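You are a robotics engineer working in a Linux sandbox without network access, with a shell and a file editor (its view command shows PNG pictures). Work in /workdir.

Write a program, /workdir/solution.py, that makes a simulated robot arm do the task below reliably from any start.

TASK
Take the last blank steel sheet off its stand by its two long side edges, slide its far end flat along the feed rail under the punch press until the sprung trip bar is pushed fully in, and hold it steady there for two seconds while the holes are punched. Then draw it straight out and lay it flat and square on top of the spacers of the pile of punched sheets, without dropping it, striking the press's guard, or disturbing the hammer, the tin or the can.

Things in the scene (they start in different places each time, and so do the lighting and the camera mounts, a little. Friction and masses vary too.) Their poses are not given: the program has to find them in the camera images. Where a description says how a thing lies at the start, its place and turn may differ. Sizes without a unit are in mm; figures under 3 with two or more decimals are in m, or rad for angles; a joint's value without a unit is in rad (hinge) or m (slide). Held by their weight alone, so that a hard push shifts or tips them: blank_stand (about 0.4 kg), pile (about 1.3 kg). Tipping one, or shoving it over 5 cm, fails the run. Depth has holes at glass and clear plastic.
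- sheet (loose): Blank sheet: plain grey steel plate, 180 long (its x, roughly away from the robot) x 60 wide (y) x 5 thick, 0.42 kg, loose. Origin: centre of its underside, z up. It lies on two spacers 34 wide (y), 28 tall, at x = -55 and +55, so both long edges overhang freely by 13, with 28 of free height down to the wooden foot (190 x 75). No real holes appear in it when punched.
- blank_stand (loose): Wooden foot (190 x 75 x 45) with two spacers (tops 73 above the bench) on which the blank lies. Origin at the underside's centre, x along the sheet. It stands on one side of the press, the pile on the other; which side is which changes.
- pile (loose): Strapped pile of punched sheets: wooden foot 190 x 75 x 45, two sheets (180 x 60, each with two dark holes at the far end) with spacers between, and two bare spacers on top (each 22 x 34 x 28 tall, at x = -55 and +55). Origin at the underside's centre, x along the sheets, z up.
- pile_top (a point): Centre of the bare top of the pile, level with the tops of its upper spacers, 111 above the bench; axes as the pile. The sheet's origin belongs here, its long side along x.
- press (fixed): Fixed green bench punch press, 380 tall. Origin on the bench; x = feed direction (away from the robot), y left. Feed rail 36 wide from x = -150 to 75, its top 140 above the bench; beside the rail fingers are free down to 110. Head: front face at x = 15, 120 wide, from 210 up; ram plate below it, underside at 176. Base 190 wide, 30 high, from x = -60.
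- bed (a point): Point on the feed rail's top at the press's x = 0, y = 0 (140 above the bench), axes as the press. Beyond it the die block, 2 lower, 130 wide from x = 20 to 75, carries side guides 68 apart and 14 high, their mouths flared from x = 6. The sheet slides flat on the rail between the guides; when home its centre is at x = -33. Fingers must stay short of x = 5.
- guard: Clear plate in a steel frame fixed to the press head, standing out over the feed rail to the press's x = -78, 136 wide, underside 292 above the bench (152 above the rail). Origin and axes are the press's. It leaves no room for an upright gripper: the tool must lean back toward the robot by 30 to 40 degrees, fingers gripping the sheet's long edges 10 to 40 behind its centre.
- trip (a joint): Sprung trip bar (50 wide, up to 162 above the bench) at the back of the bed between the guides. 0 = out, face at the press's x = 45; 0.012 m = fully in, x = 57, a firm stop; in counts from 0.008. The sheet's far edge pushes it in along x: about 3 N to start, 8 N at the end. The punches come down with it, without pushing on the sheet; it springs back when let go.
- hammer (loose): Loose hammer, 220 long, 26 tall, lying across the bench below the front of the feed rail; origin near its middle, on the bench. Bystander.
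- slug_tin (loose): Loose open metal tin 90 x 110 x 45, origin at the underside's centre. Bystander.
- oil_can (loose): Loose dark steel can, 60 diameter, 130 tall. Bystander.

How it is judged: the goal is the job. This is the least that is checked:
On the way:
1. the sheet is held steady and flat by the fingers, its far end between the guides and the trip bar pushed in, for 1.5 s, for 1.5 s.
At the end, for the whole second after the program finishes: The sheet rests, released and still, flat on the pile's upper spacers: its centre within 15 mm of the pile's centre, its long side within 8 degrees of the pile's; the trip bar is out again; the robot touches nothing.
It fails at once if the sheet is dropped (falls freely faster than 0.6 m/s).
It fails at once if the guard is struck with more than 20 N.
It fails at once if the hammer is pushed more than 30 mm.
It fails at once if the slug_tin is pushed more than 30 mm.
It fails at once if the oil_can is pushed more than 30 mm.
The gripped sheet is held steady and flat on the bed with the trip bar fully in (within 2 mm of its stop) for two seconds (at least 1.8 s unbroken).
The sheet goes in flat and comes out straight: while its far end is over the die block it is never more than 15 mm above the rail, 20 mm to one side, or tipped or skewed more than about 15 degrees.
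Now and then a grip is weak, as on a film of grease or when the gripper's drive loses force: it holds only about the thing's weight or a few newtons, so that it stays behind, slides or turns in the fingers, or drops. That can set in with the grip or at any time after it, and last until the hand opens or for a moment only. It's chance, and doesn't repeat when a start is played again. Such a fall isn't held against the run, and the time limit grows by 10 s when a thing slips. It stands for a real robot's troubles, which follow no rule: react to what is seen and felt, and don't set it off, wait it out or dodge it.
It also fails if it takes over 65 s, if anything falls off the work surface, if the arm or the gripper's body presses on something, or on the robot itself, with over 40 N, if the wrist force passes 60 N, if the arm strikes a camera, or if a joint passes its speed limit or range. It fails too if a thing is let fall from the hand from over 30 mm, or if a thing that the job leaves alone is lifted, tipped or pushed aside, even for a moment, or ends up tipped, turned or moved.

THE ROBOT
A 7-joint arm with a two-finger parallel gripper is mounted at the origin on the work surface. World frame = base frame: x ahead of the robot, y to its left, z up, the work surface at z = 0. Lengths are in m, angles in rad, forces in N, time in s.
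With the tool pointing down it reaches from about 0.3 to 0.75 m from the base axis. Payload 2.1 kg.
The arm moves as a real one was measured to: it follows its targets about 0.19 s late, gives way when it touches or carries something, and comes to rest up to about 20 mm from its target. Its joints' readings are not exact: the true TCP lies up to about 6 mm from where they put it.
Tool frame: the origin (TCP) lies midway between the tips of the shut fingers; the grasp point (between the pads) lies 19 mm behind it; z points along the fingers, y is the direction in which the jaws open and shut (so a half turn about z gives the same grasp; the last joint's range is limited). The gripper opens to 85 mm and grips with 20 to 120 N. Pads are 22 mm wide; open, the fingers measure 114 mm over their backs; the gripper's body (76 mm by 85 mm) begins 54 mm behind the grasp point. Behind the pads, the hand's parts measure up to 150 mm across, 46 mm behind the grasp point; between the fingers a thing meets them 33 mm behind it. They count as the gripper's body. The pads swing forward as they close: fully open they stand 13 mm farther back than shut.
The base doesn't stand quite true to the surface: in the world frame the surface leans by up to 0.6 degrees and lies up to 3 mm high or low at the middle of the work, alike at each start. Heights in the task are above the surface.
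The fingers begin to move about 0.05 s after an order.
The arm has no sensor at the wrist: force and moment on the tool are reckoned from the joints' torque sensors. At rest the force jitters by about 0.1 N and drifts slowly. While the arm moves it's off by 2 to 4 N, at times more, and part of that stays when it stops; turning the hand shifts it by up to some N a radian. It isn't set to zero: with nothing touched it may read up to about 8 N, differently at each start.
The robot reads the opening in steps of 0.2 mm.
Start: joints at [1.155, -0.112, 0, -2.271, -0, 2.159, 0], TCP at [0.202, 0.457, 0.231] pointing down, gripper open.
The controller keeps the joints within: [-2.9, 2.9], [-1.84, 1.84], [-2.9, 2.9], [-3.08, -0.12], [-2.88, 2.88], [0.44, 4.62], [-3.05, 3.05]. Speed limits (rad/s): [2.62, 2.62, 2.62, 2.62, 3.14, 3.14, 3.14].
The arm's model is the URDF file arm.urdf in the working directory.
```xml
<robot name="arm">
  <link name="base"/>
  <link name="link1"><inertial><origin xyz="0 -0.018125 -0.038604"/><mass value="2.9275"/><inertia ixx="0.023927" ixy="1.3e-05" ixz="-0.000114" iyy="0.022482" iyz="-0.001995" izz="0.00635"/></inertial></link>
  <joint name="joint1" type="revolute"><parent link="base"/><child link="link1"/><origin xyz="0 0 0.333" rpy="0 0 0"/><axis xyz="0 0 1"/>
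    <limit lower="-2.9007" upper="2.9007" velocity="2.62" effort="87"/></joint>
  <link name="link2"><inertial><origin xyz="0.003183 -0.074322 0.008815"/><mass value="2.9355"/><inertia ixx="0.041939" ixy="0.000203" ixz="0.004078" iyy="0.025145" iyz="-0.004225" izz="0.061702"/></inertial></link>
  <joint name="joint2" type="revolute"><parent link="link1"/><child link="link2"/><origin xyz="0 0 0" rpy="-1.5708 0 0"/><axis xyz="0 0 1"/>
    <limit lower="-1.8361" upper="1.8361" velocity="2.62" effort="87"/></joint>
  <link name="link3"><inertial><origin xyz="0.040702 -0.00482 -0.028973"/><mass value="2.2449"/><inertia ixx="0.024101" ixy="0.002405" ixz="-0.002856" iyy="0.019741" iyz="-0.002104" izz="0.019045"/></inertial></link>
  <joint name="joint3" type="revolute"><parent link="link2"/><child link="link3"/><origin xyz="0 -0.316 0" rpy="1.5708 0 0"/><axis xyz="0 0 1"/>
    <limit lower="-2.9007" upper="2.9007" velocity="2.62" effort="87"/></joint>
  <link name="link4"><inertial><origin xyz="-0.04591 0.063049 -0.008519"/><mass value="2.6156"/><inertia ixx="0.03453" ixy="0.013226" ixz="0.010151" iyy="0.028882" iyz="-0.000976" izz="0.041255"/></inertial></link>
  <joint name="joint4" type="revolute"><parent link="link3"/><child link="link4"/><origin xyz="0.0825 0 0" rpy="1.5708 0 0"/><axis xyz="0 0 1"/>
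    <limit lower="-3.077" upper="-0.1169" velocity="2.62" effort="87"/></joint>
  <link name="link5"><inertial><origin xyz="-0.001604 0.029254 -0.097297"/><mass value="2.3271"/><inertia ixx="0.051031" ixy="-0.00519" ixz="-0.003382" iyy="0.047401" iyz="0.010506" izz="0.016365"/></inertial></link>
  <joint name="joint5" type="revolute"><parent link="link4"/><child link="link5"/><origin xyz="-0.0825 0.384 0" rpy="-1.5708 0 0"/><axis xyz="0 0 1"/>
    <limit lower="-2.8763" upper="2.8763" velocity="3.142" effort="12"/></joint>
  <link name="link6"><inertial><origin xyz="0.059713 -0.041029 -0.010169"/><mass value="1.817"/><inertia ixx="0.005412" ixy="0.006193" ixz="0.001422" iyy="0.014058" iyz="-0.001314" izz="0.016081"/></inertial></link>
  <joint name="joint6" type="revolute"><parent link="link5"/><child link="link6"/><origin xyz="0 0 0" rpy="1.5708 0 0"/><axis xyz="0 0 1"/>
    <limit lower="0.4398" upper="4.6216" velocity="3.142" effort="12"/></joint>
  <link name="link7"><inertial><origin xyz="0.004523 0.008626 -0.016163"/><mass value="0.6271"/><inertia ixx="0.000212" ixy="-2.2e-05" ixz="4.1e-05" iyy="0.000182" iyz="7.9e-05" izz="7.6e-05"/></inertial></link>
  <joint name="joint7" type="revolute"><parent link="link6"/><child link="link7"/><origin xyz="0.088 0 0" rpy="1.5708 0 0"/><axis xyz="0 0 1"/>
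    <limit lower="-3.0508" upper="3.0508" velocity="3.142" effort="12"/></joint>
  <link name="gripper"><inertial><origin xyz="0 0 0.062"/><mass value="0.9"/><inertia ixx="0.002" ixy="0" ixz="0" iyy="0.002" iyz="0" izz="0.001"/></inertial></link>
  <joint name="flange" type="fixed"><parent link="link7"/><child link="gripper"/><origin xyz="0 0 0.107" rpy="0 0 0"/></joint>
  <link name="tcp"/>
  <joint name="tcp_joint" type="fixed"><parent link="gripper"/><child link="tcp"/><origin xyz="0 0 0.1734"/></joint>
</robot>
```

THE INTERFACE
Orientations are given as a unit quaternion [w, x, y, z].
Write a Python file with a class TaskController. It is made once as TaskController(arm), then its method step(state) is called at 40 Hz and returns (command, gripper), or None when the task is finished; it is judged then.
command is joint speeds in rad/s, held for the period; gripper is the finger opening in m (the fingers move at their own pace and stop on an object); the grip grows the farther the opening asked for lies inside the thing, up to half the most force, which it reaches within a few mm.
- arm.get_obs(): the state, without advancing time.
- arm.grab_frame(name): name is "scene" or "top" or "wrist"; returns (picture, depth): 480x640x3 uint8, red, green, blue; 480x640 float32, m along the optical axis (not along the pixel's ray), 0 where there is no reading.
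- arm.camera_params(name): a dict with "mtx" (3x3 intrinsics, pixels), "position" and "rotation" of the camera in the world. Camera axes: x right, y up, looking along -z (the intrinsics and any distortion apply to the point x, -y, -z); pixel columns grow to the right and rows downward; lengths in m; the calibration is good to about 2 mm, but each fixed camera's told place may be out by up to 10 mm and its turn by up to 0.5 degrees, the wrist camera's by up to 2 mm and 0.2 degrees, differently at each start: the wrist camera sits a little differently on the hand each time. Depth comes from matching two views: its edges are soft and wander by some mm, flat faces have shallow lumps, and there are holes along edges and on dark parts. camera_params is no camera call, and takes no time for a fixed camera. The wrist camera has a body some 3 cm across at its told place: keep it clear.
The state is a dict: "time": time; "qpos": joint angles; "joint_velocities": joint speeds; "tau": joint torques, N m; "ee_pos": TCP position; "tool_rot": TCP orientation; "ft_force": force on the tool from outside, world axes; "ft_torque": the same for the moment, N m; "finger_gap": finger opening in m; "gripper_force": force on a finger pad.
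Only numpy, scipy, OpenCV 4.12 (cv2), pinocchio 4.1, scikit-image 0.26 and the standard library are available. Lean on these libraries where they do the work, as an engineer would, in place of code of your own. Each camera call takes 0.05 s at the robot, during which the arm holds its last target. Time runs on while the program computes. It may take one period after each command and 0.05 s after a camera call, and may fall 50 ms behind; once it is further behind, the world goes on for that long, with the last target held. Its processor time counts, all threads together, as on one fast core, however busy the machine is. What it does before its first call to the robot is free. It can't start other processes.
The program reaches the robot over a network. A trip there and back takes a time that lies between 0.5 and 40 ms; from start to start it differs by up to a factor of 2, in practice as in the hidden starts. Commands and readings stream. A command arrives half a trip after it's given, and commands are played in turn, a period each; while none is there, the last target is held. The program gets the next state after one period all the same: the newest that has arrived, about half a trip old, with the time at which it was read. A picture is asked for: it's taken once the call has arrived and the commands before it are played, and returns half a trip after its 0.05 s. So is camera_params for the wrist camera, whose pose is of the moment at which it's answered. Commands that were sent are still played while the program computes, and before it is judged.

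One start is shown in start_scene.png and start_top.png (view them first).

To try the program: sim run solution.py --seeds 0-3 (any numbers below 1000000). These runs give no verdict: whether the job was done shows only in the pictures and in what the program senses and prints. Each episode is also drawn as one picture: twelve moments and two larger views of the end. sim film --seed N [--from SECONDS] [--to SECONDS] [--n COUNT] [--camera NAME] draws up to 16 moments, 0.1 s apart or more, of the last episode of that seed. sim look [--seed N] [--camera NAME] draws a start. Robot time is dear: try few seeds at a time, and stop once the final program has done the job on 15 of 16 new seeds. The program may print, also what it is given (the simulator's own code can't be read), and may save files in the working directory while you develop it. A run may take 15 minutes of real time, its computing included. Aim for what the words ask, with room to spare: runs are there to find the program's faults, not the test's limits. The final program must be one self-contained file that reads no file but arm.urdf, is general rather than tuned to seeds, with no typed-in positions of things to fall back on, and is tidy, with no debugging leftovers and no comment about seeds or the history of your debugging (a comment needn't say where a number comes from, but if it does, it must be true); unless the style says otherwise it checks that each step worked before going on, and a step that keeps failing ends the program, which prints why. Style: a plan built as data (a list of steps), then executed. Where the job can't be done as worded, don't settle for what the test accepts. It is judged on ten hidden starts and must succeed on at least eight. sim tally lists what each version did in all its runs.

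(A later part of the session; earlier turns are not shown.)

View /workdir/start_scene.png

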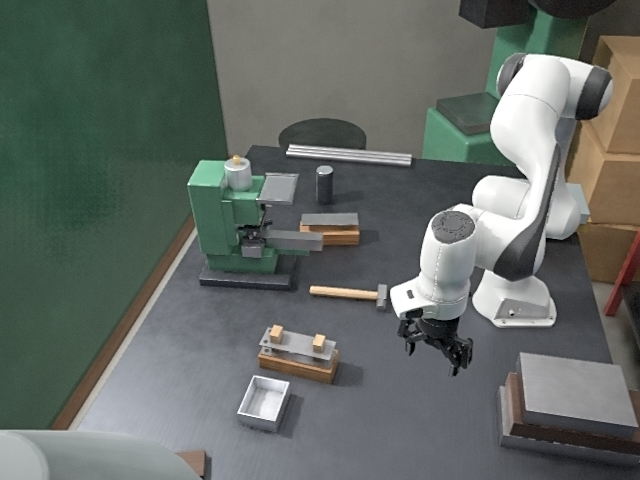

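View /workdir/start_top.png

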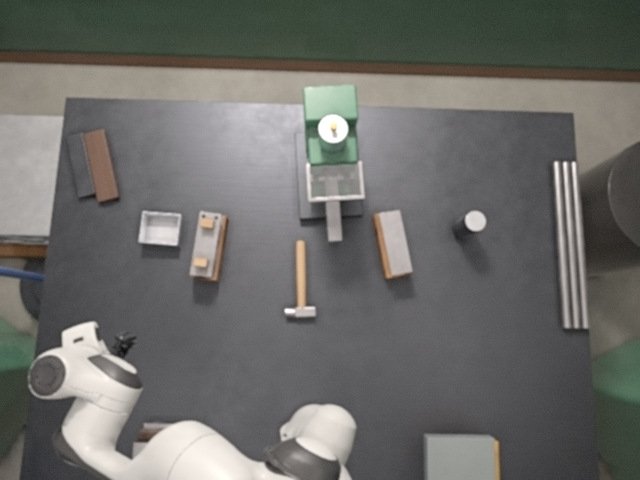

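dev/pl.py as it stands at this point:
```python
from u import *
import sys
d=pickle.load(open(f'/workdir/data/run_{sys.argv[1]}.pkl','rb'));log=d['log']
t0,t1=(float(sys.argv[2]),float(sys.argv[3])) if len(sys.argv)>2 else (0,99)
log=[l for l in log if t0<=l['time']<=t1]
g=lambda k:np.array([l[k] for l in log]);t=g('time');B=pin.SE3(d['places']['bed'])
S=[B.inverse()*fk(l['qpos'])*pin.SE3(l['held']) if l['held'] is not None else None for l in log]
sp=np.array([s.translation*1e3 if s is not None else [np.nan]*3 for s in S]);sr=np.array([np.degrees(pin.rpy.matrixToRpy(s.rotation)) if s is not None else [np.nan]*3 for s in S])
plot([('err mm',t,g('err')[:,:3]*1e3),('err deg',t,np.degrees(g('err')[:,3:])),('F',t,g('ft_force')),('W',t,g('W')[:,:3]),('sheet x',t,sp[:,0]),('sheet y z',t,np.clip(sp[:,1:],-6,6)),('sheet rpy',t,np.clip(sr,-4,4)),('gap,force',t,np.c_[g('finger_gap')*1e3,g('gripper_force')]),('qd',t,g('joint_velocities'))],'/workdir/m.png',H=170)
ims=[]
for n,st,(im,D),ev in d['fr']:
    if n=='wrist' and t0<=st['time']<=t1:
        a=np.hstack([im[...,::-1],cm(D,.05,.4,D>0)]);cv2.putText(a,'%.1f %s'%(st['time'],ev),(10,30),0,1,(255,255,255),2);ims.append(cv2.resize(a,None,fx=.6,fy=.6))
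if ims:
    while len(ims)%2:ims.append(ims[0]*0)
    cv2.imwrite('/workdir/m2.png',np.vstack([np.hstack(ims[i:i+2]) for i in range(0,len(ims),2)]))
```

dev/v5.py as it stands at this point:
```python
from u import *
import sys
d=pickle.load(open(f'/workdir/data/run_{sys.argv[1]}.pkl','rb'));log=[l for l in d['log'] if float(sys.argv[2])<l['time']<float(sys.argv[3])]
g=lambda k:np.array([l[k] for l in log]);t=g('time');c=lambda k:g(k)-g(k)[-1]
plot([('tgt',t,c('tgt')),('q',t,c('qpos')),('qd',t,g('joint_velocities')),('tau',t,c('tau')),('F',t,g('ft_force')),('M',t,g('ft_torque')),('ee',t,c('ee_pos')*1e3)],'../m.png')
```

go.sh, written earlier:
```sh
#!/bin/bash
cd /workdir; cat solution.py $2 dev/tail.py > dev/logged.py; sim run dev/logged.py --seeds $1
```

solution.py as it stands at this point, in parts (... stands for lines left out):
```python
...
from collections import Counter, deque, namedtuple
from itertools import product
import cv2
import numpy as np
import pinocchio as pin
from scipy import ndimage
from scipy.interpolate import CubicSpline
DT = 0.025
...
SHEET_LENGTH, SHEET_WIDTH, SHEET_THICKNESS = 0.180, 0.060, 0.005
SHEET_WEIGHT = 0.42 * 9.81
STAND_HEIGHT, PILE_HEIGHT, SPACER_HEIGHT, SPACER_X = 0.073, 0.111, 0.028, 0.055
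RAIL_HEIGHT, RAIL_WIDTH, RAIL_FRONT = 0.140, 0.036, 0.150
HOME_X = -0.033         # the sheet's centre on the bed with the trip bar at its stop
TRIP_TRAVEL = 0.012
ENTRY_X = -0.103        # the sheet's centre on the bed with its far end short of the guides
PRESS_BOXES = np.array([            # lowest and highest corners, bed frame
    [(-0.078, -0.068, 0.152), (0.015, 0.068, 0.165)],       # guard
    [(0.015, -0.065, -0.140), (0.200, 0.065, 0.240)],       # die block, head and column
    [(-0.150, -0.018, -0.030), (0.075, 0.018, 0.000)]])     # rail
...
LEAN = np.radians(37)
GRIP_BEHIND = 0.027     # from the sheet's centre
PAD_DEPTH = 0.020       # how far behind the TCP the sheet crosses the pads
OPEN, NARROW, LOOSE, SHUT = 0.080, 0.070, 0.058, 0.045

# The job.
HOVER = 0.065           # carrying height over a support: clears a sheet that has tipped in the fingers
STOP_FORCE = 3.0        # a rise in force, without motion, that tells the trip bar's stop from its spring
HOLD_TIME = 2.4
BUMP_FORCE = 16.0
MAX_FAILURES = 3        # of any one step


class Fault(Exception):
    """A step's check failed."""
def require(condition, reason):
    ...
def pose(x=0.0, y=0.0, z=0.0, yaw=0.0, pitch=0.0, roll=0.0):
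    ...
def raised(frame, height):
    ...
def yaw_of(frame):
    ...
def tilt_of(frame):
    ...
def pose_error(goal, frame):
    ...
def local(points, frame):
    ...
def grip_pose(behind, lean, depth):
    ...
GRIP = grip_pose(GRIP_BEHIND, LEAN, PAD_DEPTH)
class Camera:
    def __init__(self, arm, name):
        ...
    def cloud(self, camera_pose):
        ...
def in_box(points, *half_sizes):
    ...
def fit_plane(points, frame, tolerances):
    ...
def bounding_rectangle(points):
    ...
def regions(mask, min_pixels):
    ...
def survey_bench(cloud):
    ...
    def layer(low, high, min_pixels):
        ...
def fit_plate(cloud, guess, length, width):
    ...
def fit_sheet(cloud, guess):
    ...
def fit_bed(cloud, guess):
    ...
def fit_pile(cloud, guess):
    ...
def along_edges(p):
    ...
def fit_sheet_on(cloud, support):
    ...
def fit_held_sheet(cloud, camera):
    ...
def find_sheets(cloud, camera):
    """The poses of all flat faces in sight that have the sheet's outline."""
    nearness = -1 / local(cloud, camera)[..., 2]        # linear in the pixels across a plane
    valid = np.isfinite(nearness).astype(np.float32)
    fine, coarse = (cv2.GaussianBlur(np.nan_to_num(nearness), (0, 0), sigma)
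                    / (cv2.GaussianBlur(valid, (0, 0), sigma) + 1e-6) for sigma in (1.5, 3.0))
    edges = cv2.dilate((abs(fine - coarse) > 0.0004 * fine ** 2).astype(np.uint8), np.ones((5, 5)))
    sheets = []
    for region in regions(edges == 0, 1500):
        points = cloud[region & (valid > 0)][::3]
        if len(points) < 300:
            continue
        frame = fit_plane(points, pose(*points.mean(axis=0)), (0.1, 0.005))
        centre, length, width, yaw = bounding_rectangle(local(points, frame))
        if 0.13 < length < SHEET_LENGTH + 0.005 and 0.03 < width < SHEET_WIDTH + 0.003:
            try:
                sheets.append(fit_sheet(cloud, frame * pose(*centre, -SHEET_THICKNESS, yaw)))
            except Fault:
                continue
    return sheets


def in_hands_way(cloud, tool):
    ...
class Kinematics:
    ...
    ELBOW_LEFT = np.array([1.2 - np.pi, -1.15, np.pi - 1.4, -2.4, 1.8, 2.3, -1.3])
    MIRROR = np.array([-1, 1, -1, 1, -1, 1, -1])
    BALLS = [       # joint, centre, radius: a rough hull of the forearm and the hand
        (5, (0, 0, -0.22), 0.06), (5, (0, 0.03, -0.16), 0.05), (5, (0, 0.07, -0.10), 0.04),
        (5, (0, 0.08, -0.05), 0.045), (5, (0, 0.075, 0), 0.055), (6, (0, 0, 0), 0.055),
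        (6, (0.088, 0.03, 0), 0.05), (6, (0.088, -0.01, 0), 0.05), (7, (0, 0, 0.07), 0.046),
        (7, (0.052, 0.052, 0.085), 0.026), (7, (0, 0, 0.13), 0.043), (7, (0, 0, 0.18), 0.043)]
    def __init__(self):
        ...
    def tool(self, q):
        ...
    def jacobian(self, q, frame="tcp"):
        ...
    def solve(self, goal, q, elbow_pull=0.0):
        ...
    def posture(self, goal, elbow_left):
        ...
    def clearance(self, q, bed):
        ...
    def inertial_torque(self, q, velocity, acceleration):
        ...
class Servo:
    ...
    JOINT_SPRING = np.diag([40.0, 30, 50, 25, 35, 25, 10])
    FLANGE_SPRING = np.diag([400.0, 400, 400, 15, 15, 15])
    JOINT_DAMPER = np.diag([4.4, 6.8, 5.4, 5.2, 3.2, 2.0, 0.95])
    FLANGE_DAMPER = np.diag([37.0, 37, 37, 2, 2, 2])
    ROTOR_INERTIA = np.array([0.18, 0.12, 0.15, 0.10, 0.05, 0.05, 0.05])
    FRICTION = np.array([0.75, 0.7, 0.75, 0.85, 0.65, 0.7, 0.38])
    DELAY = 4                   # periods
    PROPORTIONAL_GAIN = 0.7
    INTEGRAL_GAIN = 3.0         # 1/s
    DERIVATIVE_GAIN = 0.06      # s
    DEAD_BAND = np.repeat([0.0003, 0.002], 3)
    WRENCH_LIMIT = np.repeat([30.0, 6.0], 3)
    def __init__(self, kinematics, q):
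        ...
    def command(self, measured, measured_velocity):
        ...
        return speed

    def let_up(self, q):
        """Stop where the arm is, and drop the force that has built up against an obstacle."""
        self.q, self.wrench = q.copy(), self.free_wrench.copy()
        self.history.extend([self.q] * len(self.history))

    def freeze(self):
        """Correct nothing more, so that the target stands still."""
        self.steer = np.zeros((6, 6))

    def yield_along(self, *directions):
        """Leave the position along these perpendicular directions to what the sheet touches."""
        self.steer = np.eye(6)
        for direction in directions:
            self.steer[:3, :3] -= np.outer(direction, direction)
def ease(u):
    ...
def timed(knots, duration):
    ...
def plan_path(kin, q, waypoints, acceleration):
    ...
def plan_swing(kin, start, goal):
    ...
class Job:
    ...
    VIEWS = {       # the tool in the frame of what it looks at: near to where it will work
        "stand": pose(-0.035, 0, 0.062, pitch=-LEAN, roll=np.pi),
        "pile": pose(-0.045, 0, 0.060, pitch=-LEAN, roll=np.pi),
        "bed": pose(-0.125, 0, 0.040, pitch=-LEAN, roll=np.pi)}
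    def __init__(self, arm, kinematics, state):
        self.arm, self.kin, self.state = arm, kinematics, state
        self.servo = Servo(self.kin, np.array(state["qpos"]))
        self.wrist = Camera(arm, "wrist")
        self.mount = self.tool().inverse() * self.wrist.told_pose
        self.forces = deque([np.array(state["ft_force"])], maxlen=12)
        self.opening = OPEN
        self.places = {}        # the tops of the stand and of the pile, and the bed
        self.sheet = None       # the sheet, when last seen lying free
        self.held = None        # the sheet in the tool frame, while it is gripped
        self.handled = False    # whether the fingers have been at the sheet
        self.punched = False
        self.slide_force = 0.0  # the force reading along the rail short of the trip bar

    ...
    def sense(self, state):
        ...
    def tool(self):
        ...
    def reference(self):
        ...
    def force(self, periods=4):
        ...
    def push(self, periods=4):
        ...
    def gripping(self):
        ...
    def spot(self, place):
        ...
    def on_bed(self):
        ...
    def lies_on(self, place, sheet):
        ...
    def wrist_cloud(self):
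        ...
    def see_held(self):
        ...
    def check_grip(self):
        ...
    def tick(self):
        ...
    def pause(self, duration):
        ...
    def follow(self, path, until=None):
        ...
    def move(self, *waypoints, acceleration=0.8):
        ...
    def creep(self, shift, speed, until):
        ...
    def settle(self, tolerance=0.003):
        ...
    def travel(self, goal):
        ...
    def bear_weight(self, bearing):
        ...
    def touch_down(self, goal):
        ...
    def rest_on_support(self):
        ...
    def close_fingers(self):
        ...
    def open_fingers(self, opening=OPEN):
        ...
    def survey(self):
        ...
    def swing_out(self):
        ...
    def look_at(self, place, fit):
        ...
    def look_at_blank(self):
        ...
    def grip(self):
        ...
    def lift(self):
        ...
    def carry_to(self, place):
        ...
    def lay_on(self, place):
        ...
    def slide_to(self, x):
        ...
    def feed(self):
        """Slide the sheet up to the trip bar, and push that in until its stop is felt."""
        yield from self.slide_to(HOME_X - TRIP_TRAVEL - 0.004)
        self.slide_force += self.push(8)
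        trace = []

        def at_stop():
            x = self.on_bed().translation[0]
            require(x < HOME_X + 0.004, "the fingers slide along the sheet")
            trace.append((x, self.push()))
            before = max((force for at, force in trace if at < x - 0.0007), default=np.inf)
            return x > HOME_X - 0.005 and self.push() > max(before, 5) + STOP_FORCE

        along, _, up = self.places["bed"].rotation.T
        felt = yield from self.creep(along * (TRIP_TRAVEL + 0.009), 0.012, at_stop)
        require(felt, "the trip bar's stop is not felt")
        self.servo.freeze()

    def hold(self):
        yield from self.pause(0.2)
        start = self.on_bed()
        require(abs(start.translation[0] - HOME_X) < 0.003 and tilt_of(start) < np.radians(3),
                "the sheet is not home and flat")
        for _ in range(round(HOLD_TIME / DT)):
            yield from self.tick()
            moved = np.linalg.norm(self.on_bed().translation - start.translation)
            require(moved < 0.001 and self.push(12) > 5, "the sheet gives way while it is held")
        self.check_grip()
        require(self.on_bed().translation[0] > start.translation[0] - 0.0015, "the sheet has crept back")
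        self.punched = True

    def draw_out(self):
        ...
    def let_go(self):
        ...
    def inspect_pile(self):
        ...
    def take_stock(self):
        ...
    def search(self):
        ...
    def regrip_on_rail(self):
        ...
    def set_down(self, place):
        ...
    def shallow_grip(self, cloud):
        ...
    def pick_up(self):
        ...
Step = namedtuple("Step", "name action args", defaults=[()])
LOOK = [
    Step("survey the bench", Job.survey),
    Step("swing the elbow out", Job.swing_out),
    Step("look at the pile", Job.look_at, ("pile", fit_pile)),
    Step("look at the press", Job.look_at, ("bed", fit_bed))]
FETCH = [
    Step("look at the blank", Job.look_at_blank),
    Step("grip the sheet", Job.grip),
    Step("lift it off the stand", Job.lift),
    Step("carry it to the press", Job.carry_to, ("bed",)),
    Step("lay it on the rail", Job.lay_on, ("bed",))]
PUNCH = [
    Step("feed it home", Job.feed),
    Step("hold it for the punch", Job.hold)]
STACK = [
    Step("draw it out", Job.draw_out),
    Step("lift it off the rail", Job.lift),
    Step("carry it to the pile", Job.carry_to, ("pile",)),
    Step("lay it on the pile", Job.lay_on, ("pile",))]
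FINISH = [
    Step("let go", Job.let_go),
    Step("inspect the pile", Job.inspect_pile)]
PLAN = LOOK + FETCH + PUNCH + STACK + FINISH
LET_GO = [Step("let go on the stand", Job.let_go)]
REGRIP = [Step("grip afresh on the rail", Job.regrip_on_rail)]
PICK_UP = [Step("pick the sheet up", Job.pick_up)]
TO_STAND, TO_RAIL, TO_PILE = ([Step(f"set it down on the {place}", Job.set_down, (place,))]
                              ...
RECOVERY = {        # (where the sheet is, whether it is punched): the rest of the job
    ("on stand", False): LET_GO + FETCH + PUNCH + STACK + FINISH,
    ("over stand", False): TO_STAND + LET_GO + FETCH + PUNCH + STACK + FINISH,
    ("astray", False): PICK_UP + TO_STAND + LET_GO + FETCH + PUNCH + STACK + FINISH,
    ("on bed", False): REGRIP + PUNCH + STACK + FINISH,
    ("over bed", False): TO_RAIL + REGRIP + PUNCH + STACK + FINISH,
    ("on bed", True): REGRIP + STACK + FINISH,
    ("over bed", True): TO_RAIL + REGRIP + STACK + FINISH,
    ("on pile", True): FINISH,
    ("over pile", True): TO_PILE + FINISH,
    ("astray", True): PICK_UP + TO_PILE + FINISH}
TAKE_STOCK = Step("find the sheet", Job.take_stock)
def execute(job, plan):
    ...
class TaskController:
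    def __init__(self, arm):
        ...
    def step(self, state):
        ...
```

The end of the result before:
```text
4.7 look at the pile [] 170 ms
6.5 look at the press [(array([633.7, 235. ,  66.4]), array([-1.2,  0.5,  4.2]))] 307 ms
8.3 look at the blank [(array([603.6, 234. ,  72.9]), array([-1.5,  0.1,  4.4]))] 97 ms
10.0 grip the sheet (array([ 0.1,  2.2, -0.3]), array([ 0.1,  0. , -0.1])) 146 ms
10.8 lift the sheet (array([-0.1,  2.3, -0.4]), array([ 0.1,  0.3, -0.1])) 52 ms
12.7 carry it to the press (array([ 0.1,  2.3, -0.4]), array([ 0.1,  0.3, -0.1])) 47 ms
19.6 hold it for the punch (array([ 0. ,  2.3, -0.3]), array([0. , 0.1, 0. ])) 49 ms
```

```bash
cd /workdir; python3 - <<'E'
s=open('solution.py').read()
s=s.replace("if 0.13 < length < SHEET_LENGTH + 0.005 and","if SHEET_LENGTH - 0.03 < length < SHEET_LENGTH + 0.005 and")
open('solution.py','w').write(s)
E
dev/go.sh 1-2; cd dev; python3 pl.py 0.2871 9 40; cp ../m.png ../m1.png; python3 v5.py 0.2871 14.5 20
```

View /workdir/m1.png

```text
seed 1: ran (29.43 s, 0.05 s of it while the program computed)
  peaks (forces smoothed over 0.04 s; joint_speed as a share of its limit): {'wrist_N': 24.98, 'joint_speed': 0.55}
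  printed:
    tag 0.2721
    17.3 s, hold it for the punch: the sheet gives way while it is held
    17.6 s, the sheet is on bed
    22.1 s, hold it for the punch: the sheet gives way while it is held
    22.4 s, the sheet is on bed
    28.1 s, hold it for the punch: the sheet gives way while it is held
    Giving up: 'hold it for the punch' has failed 3 times.
    0.1 survey the bench | 0.1 swing the elbow out | 2.1 look at the pile | 2.9 look at the press | 4.7 look at the blank | 6.9 grip the sheet | 8.7 lift it off the stand | 9.6 carry it to the press | 12.0 lay it on the rail | 13.8 feed it home | 16.9 hold it for the punch | 17.3 find the sheet | 17.6 grip afresh on the rail | 19.5 feed it home | 21.6 hold it for the punch | 22.1 find the sheet | 22.4 grip afresh on the rail | 25.4 feed it home | 27.5 hold it for the punch
seed 2: ran (30.67 s, 0.1 s of it while the program computed)
  peaks (forces smoothed over 0.04 s; joint_speed as a share of its limit): {'wrist_N': 20.74, 'joint_speed': 0.54}
  printed:
    tag 0.2871
    18.4 s, hold it for the punch: the sheet gives way while it is held
    18.7 s, the sheet is on bed
    23.7 s, hold it for the punch: the sheet gives way while it is held
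    24.0 s, the sheet is on bed
    29.3 s, hold it for the punch: the sheet gives way while it is held
    Giving up: 'hold it for the punch' has failed 3 times.
    0.0 survey the bench | 0.0 swing the elbow out | 2.3 look at the pile | 4.7 look at the press | 6.5 look at the blank | 8.3 grip the sheet | 10.0 lift it off the stand | 10.7 carry it to the press | 12.7 lay it on the rail | 14.5 feed it home | 17.7 hold it for the punch | 18.4 find the sheet | 18.7 grip afresh on the rail | 20.5 feed it home | 22.6 hold it for the punch | 23.7 find the sheet | 24.0 grip afresh on the rail | 26.0 feed it home | 28.3 hold it for the punch
seed 1 drawn, picture: /workdir/pics/film_10_1.png
seed 2 drawn, picture: /workdir/pics/film_10_2.png
2 run
```

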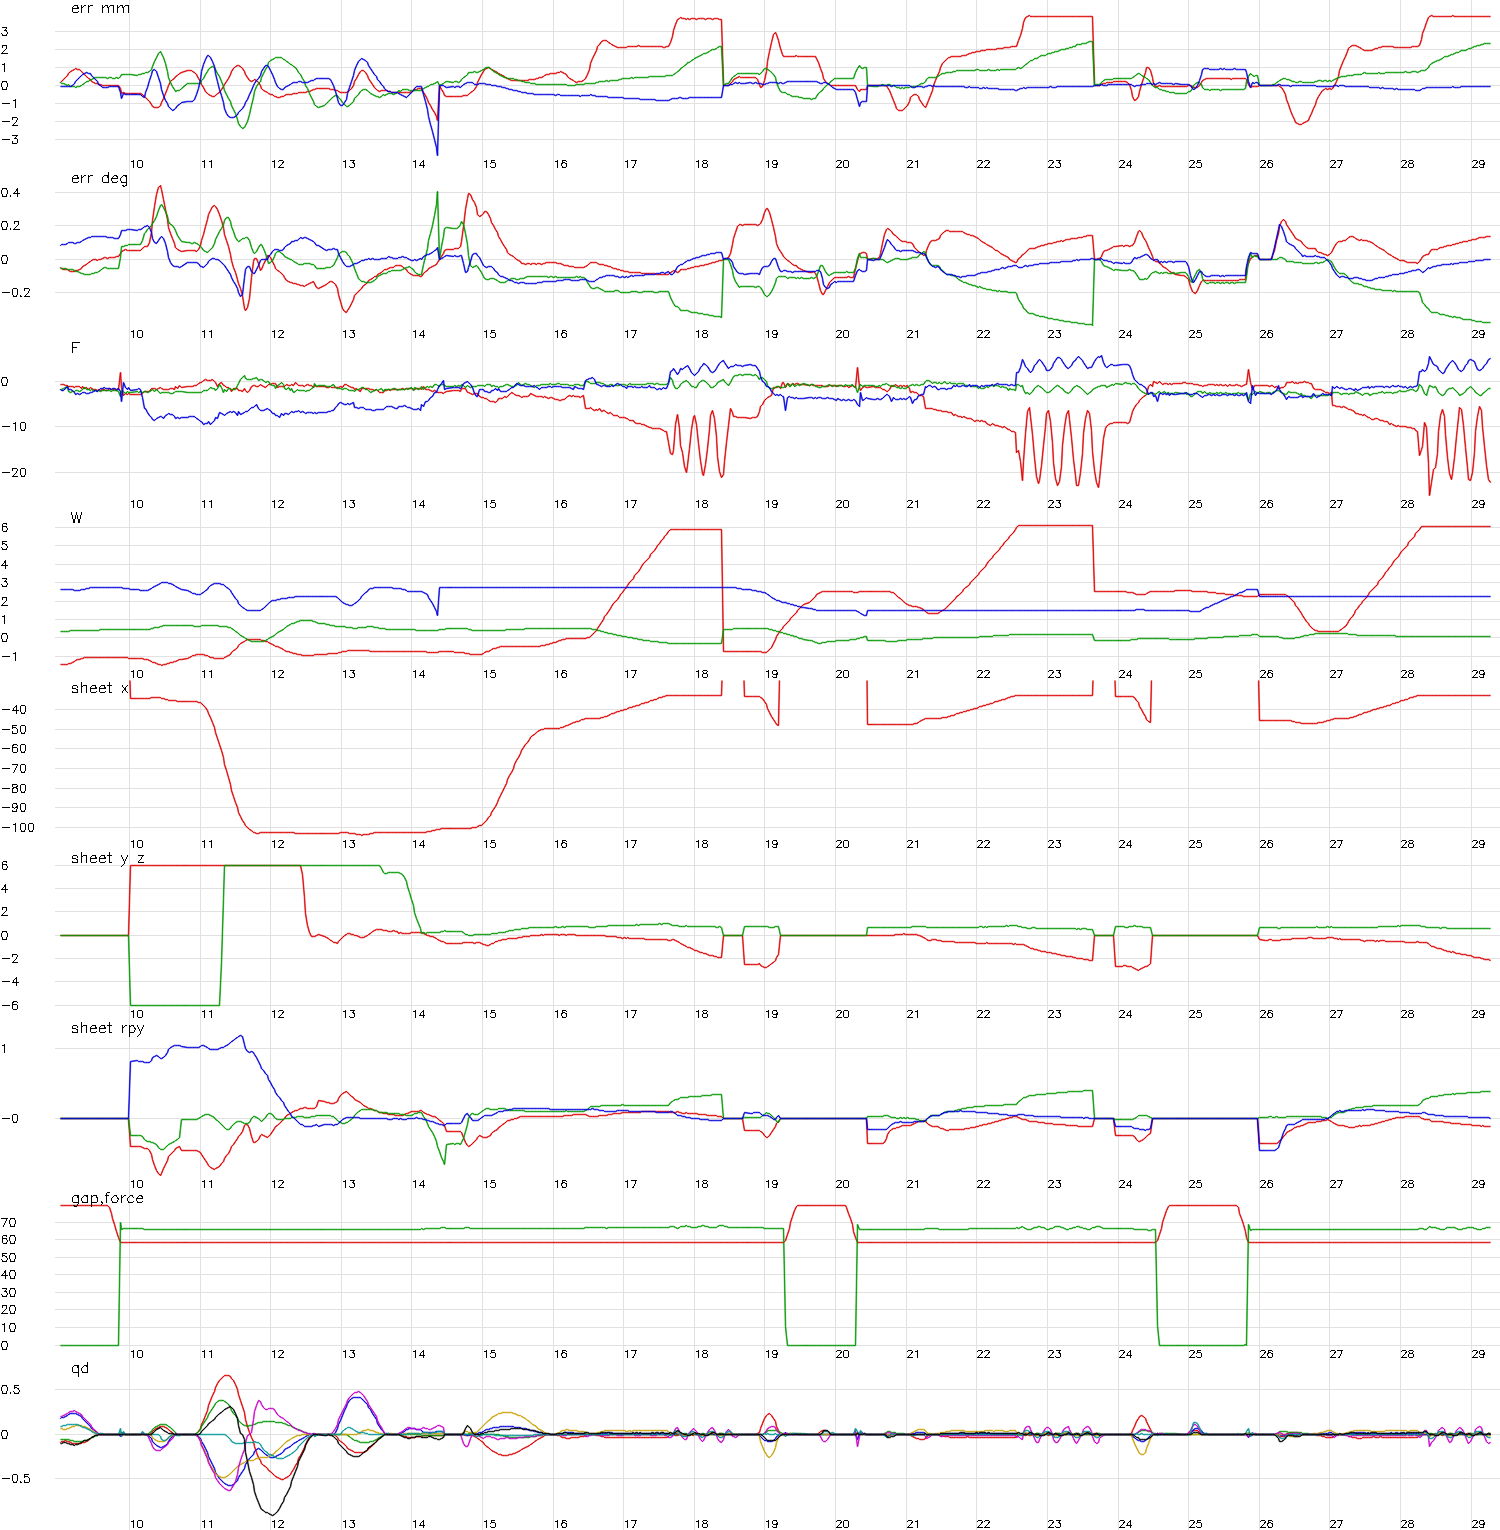

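```bash
cd /workdir; python3 - <<'E'
s=open('solution.py').read()
s=s.replace("along, _, up = self.places[\"bed\"].rotation.T\n        felt","along = self.places[\"bed\"].rotation[:, 0]\n        felt")
s=s.replace('''        self.servo.freeze()

    def hold(self):
        yield from self.pause(0.2)
        start = self.on_bed()
''','''        # Leaning on the stop makes the arm chatter: balance the spring, and the joints' friction does the rest.
        self.servo.let_up(np.array(self.state["qpos"]))
        self.servo.freeze(along * SPRING_FORCE)

    def hold(self):
        yield from self.pause(0.5)
        start, start_push = self.on_bed(), self.push(8)
''')
s=s.replace("moved < 0.001 and self.push(12) > 5,","moved < 0.001 and self.push(12) > start_push - 3,")
s=s.replace('''    def freeze(self):
        """Correct nothing more, so that the target stands still."""
        self.steer = np.zeros((6, 6))
''','''    def freeze(self, force):
        """Exert this force and correct nothing more, so that the target stands still."""
        self.wrench[:3] += force
        self.sliding = np.zeros(7)
        self.steer = np.zeros((6, 6))
''')
s=s.replace("HOLD_TIME = 2.4","SPRING_FORCE = 8.0      # of the trip bar at its stop\nHOLD_TIME = 2.3")
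s=s.replace('''        require(abs(start.translation[0] - HOME_X) < 0.003 and''','''        require(start.translation[0] > self.stop_x - 0.001 and''')
s=s.replace('''        require(felt, "the trip bar's stop is not felt")
''','''        require(felt, "the trip bar's stop is not felt")
        self.stop_x = self.on_bed().translation[0]
''')
s=s.replace("return x > HOME_X - 0.005 and","return x > HOME_X - 0.004 and")
s=s.replace("        self.slide_force = 0.0 ","        self.stop_x = HOME_X    # the sheet's centre on the bed when the stop was felt\n        self.slide_force = 0.0 ")
s=s.replace("> start.translation[0] - 0.0015,","> self.stop_x - 0.0015,")
open('solution.py','w').write(s)
E
dev/go.sh 1-2; cd dev; python3 pl.py 0.2871 13 40; cp ../m.png ../m1.png; python3 v5.py 0.2721 16 20.5
```

View /workdir/m1.png

View /workdir/m.png

```text
seed 1: ran (36.35 s, 0.19 s of it while the program computed)
  peaks (forces smoothed over 0.04 s; joint_speed as a share of its limit): {'wrist_N': 15.26, 'joint_speed': 0.55}
  printed:
    tag 0.2721
    20.0 s, hold it for the punch: the sheet has crept back
    20.4 s, the sheet is on bed
    The sheet lies on the pile, 2.8 mm and 0.1 degrees off.
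    0.1 survey the bench | 0.1 swing the elbow out | 2.1 look at the pile | 3.0 look at the press | 4.7 look at the blank | 7.0 grip the sheet | 8.8 lift it off the stand | 9.6 carry it to the press | 12.1 lay it on the rail | 13.9 feed it home | 17.2 hold it for the punch | 20.0 find the sheet | 20.4 grip afresh on the rail | 22.2 feed it home | 24.4 hold it for the punch | 27.1 draw it out | 28.9 lift it off the rail | 29.6 carry it to the pile | 31.8 lay it on the pile | 33.7 let go | 35.0 inspect the pile
seed 2: ran (29.78 s, 0.29 s of it while the program computed)
  peaks (forces smoothed over 0.04 s; joint_speed as a share of its limit): {'wrist_N': 17.32, 'joint_speed': 0.54}
  printed:
    tag 0.2871
    The sheet lies on the pile, 2.1 mm and 0.1 degrees off.
    0.1 survey the bench | 0.2 swing the elbow out | 2.4 look at the pile | 4.8 look at the press | 6.6 look at the blank | 8.4 grip the sheet | 10.1 lift it off the stand | 10.8 carry it to the press | 12.8 lay it on the rail | 14.6 feed it home | 17.8 hold it for the punch | 20.6 draw it out | 22.3 lift it off the rail | 23.1 carry it to the pile | 25.3 lay it on the pile | 27.1 let go | 28.3 inspect the pile
seed 1 drawn, picture: /workdir/pics/film_12_1.png
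seed 2 drawn, picture: /workdir/pics/film_12_2.png
2 run
```

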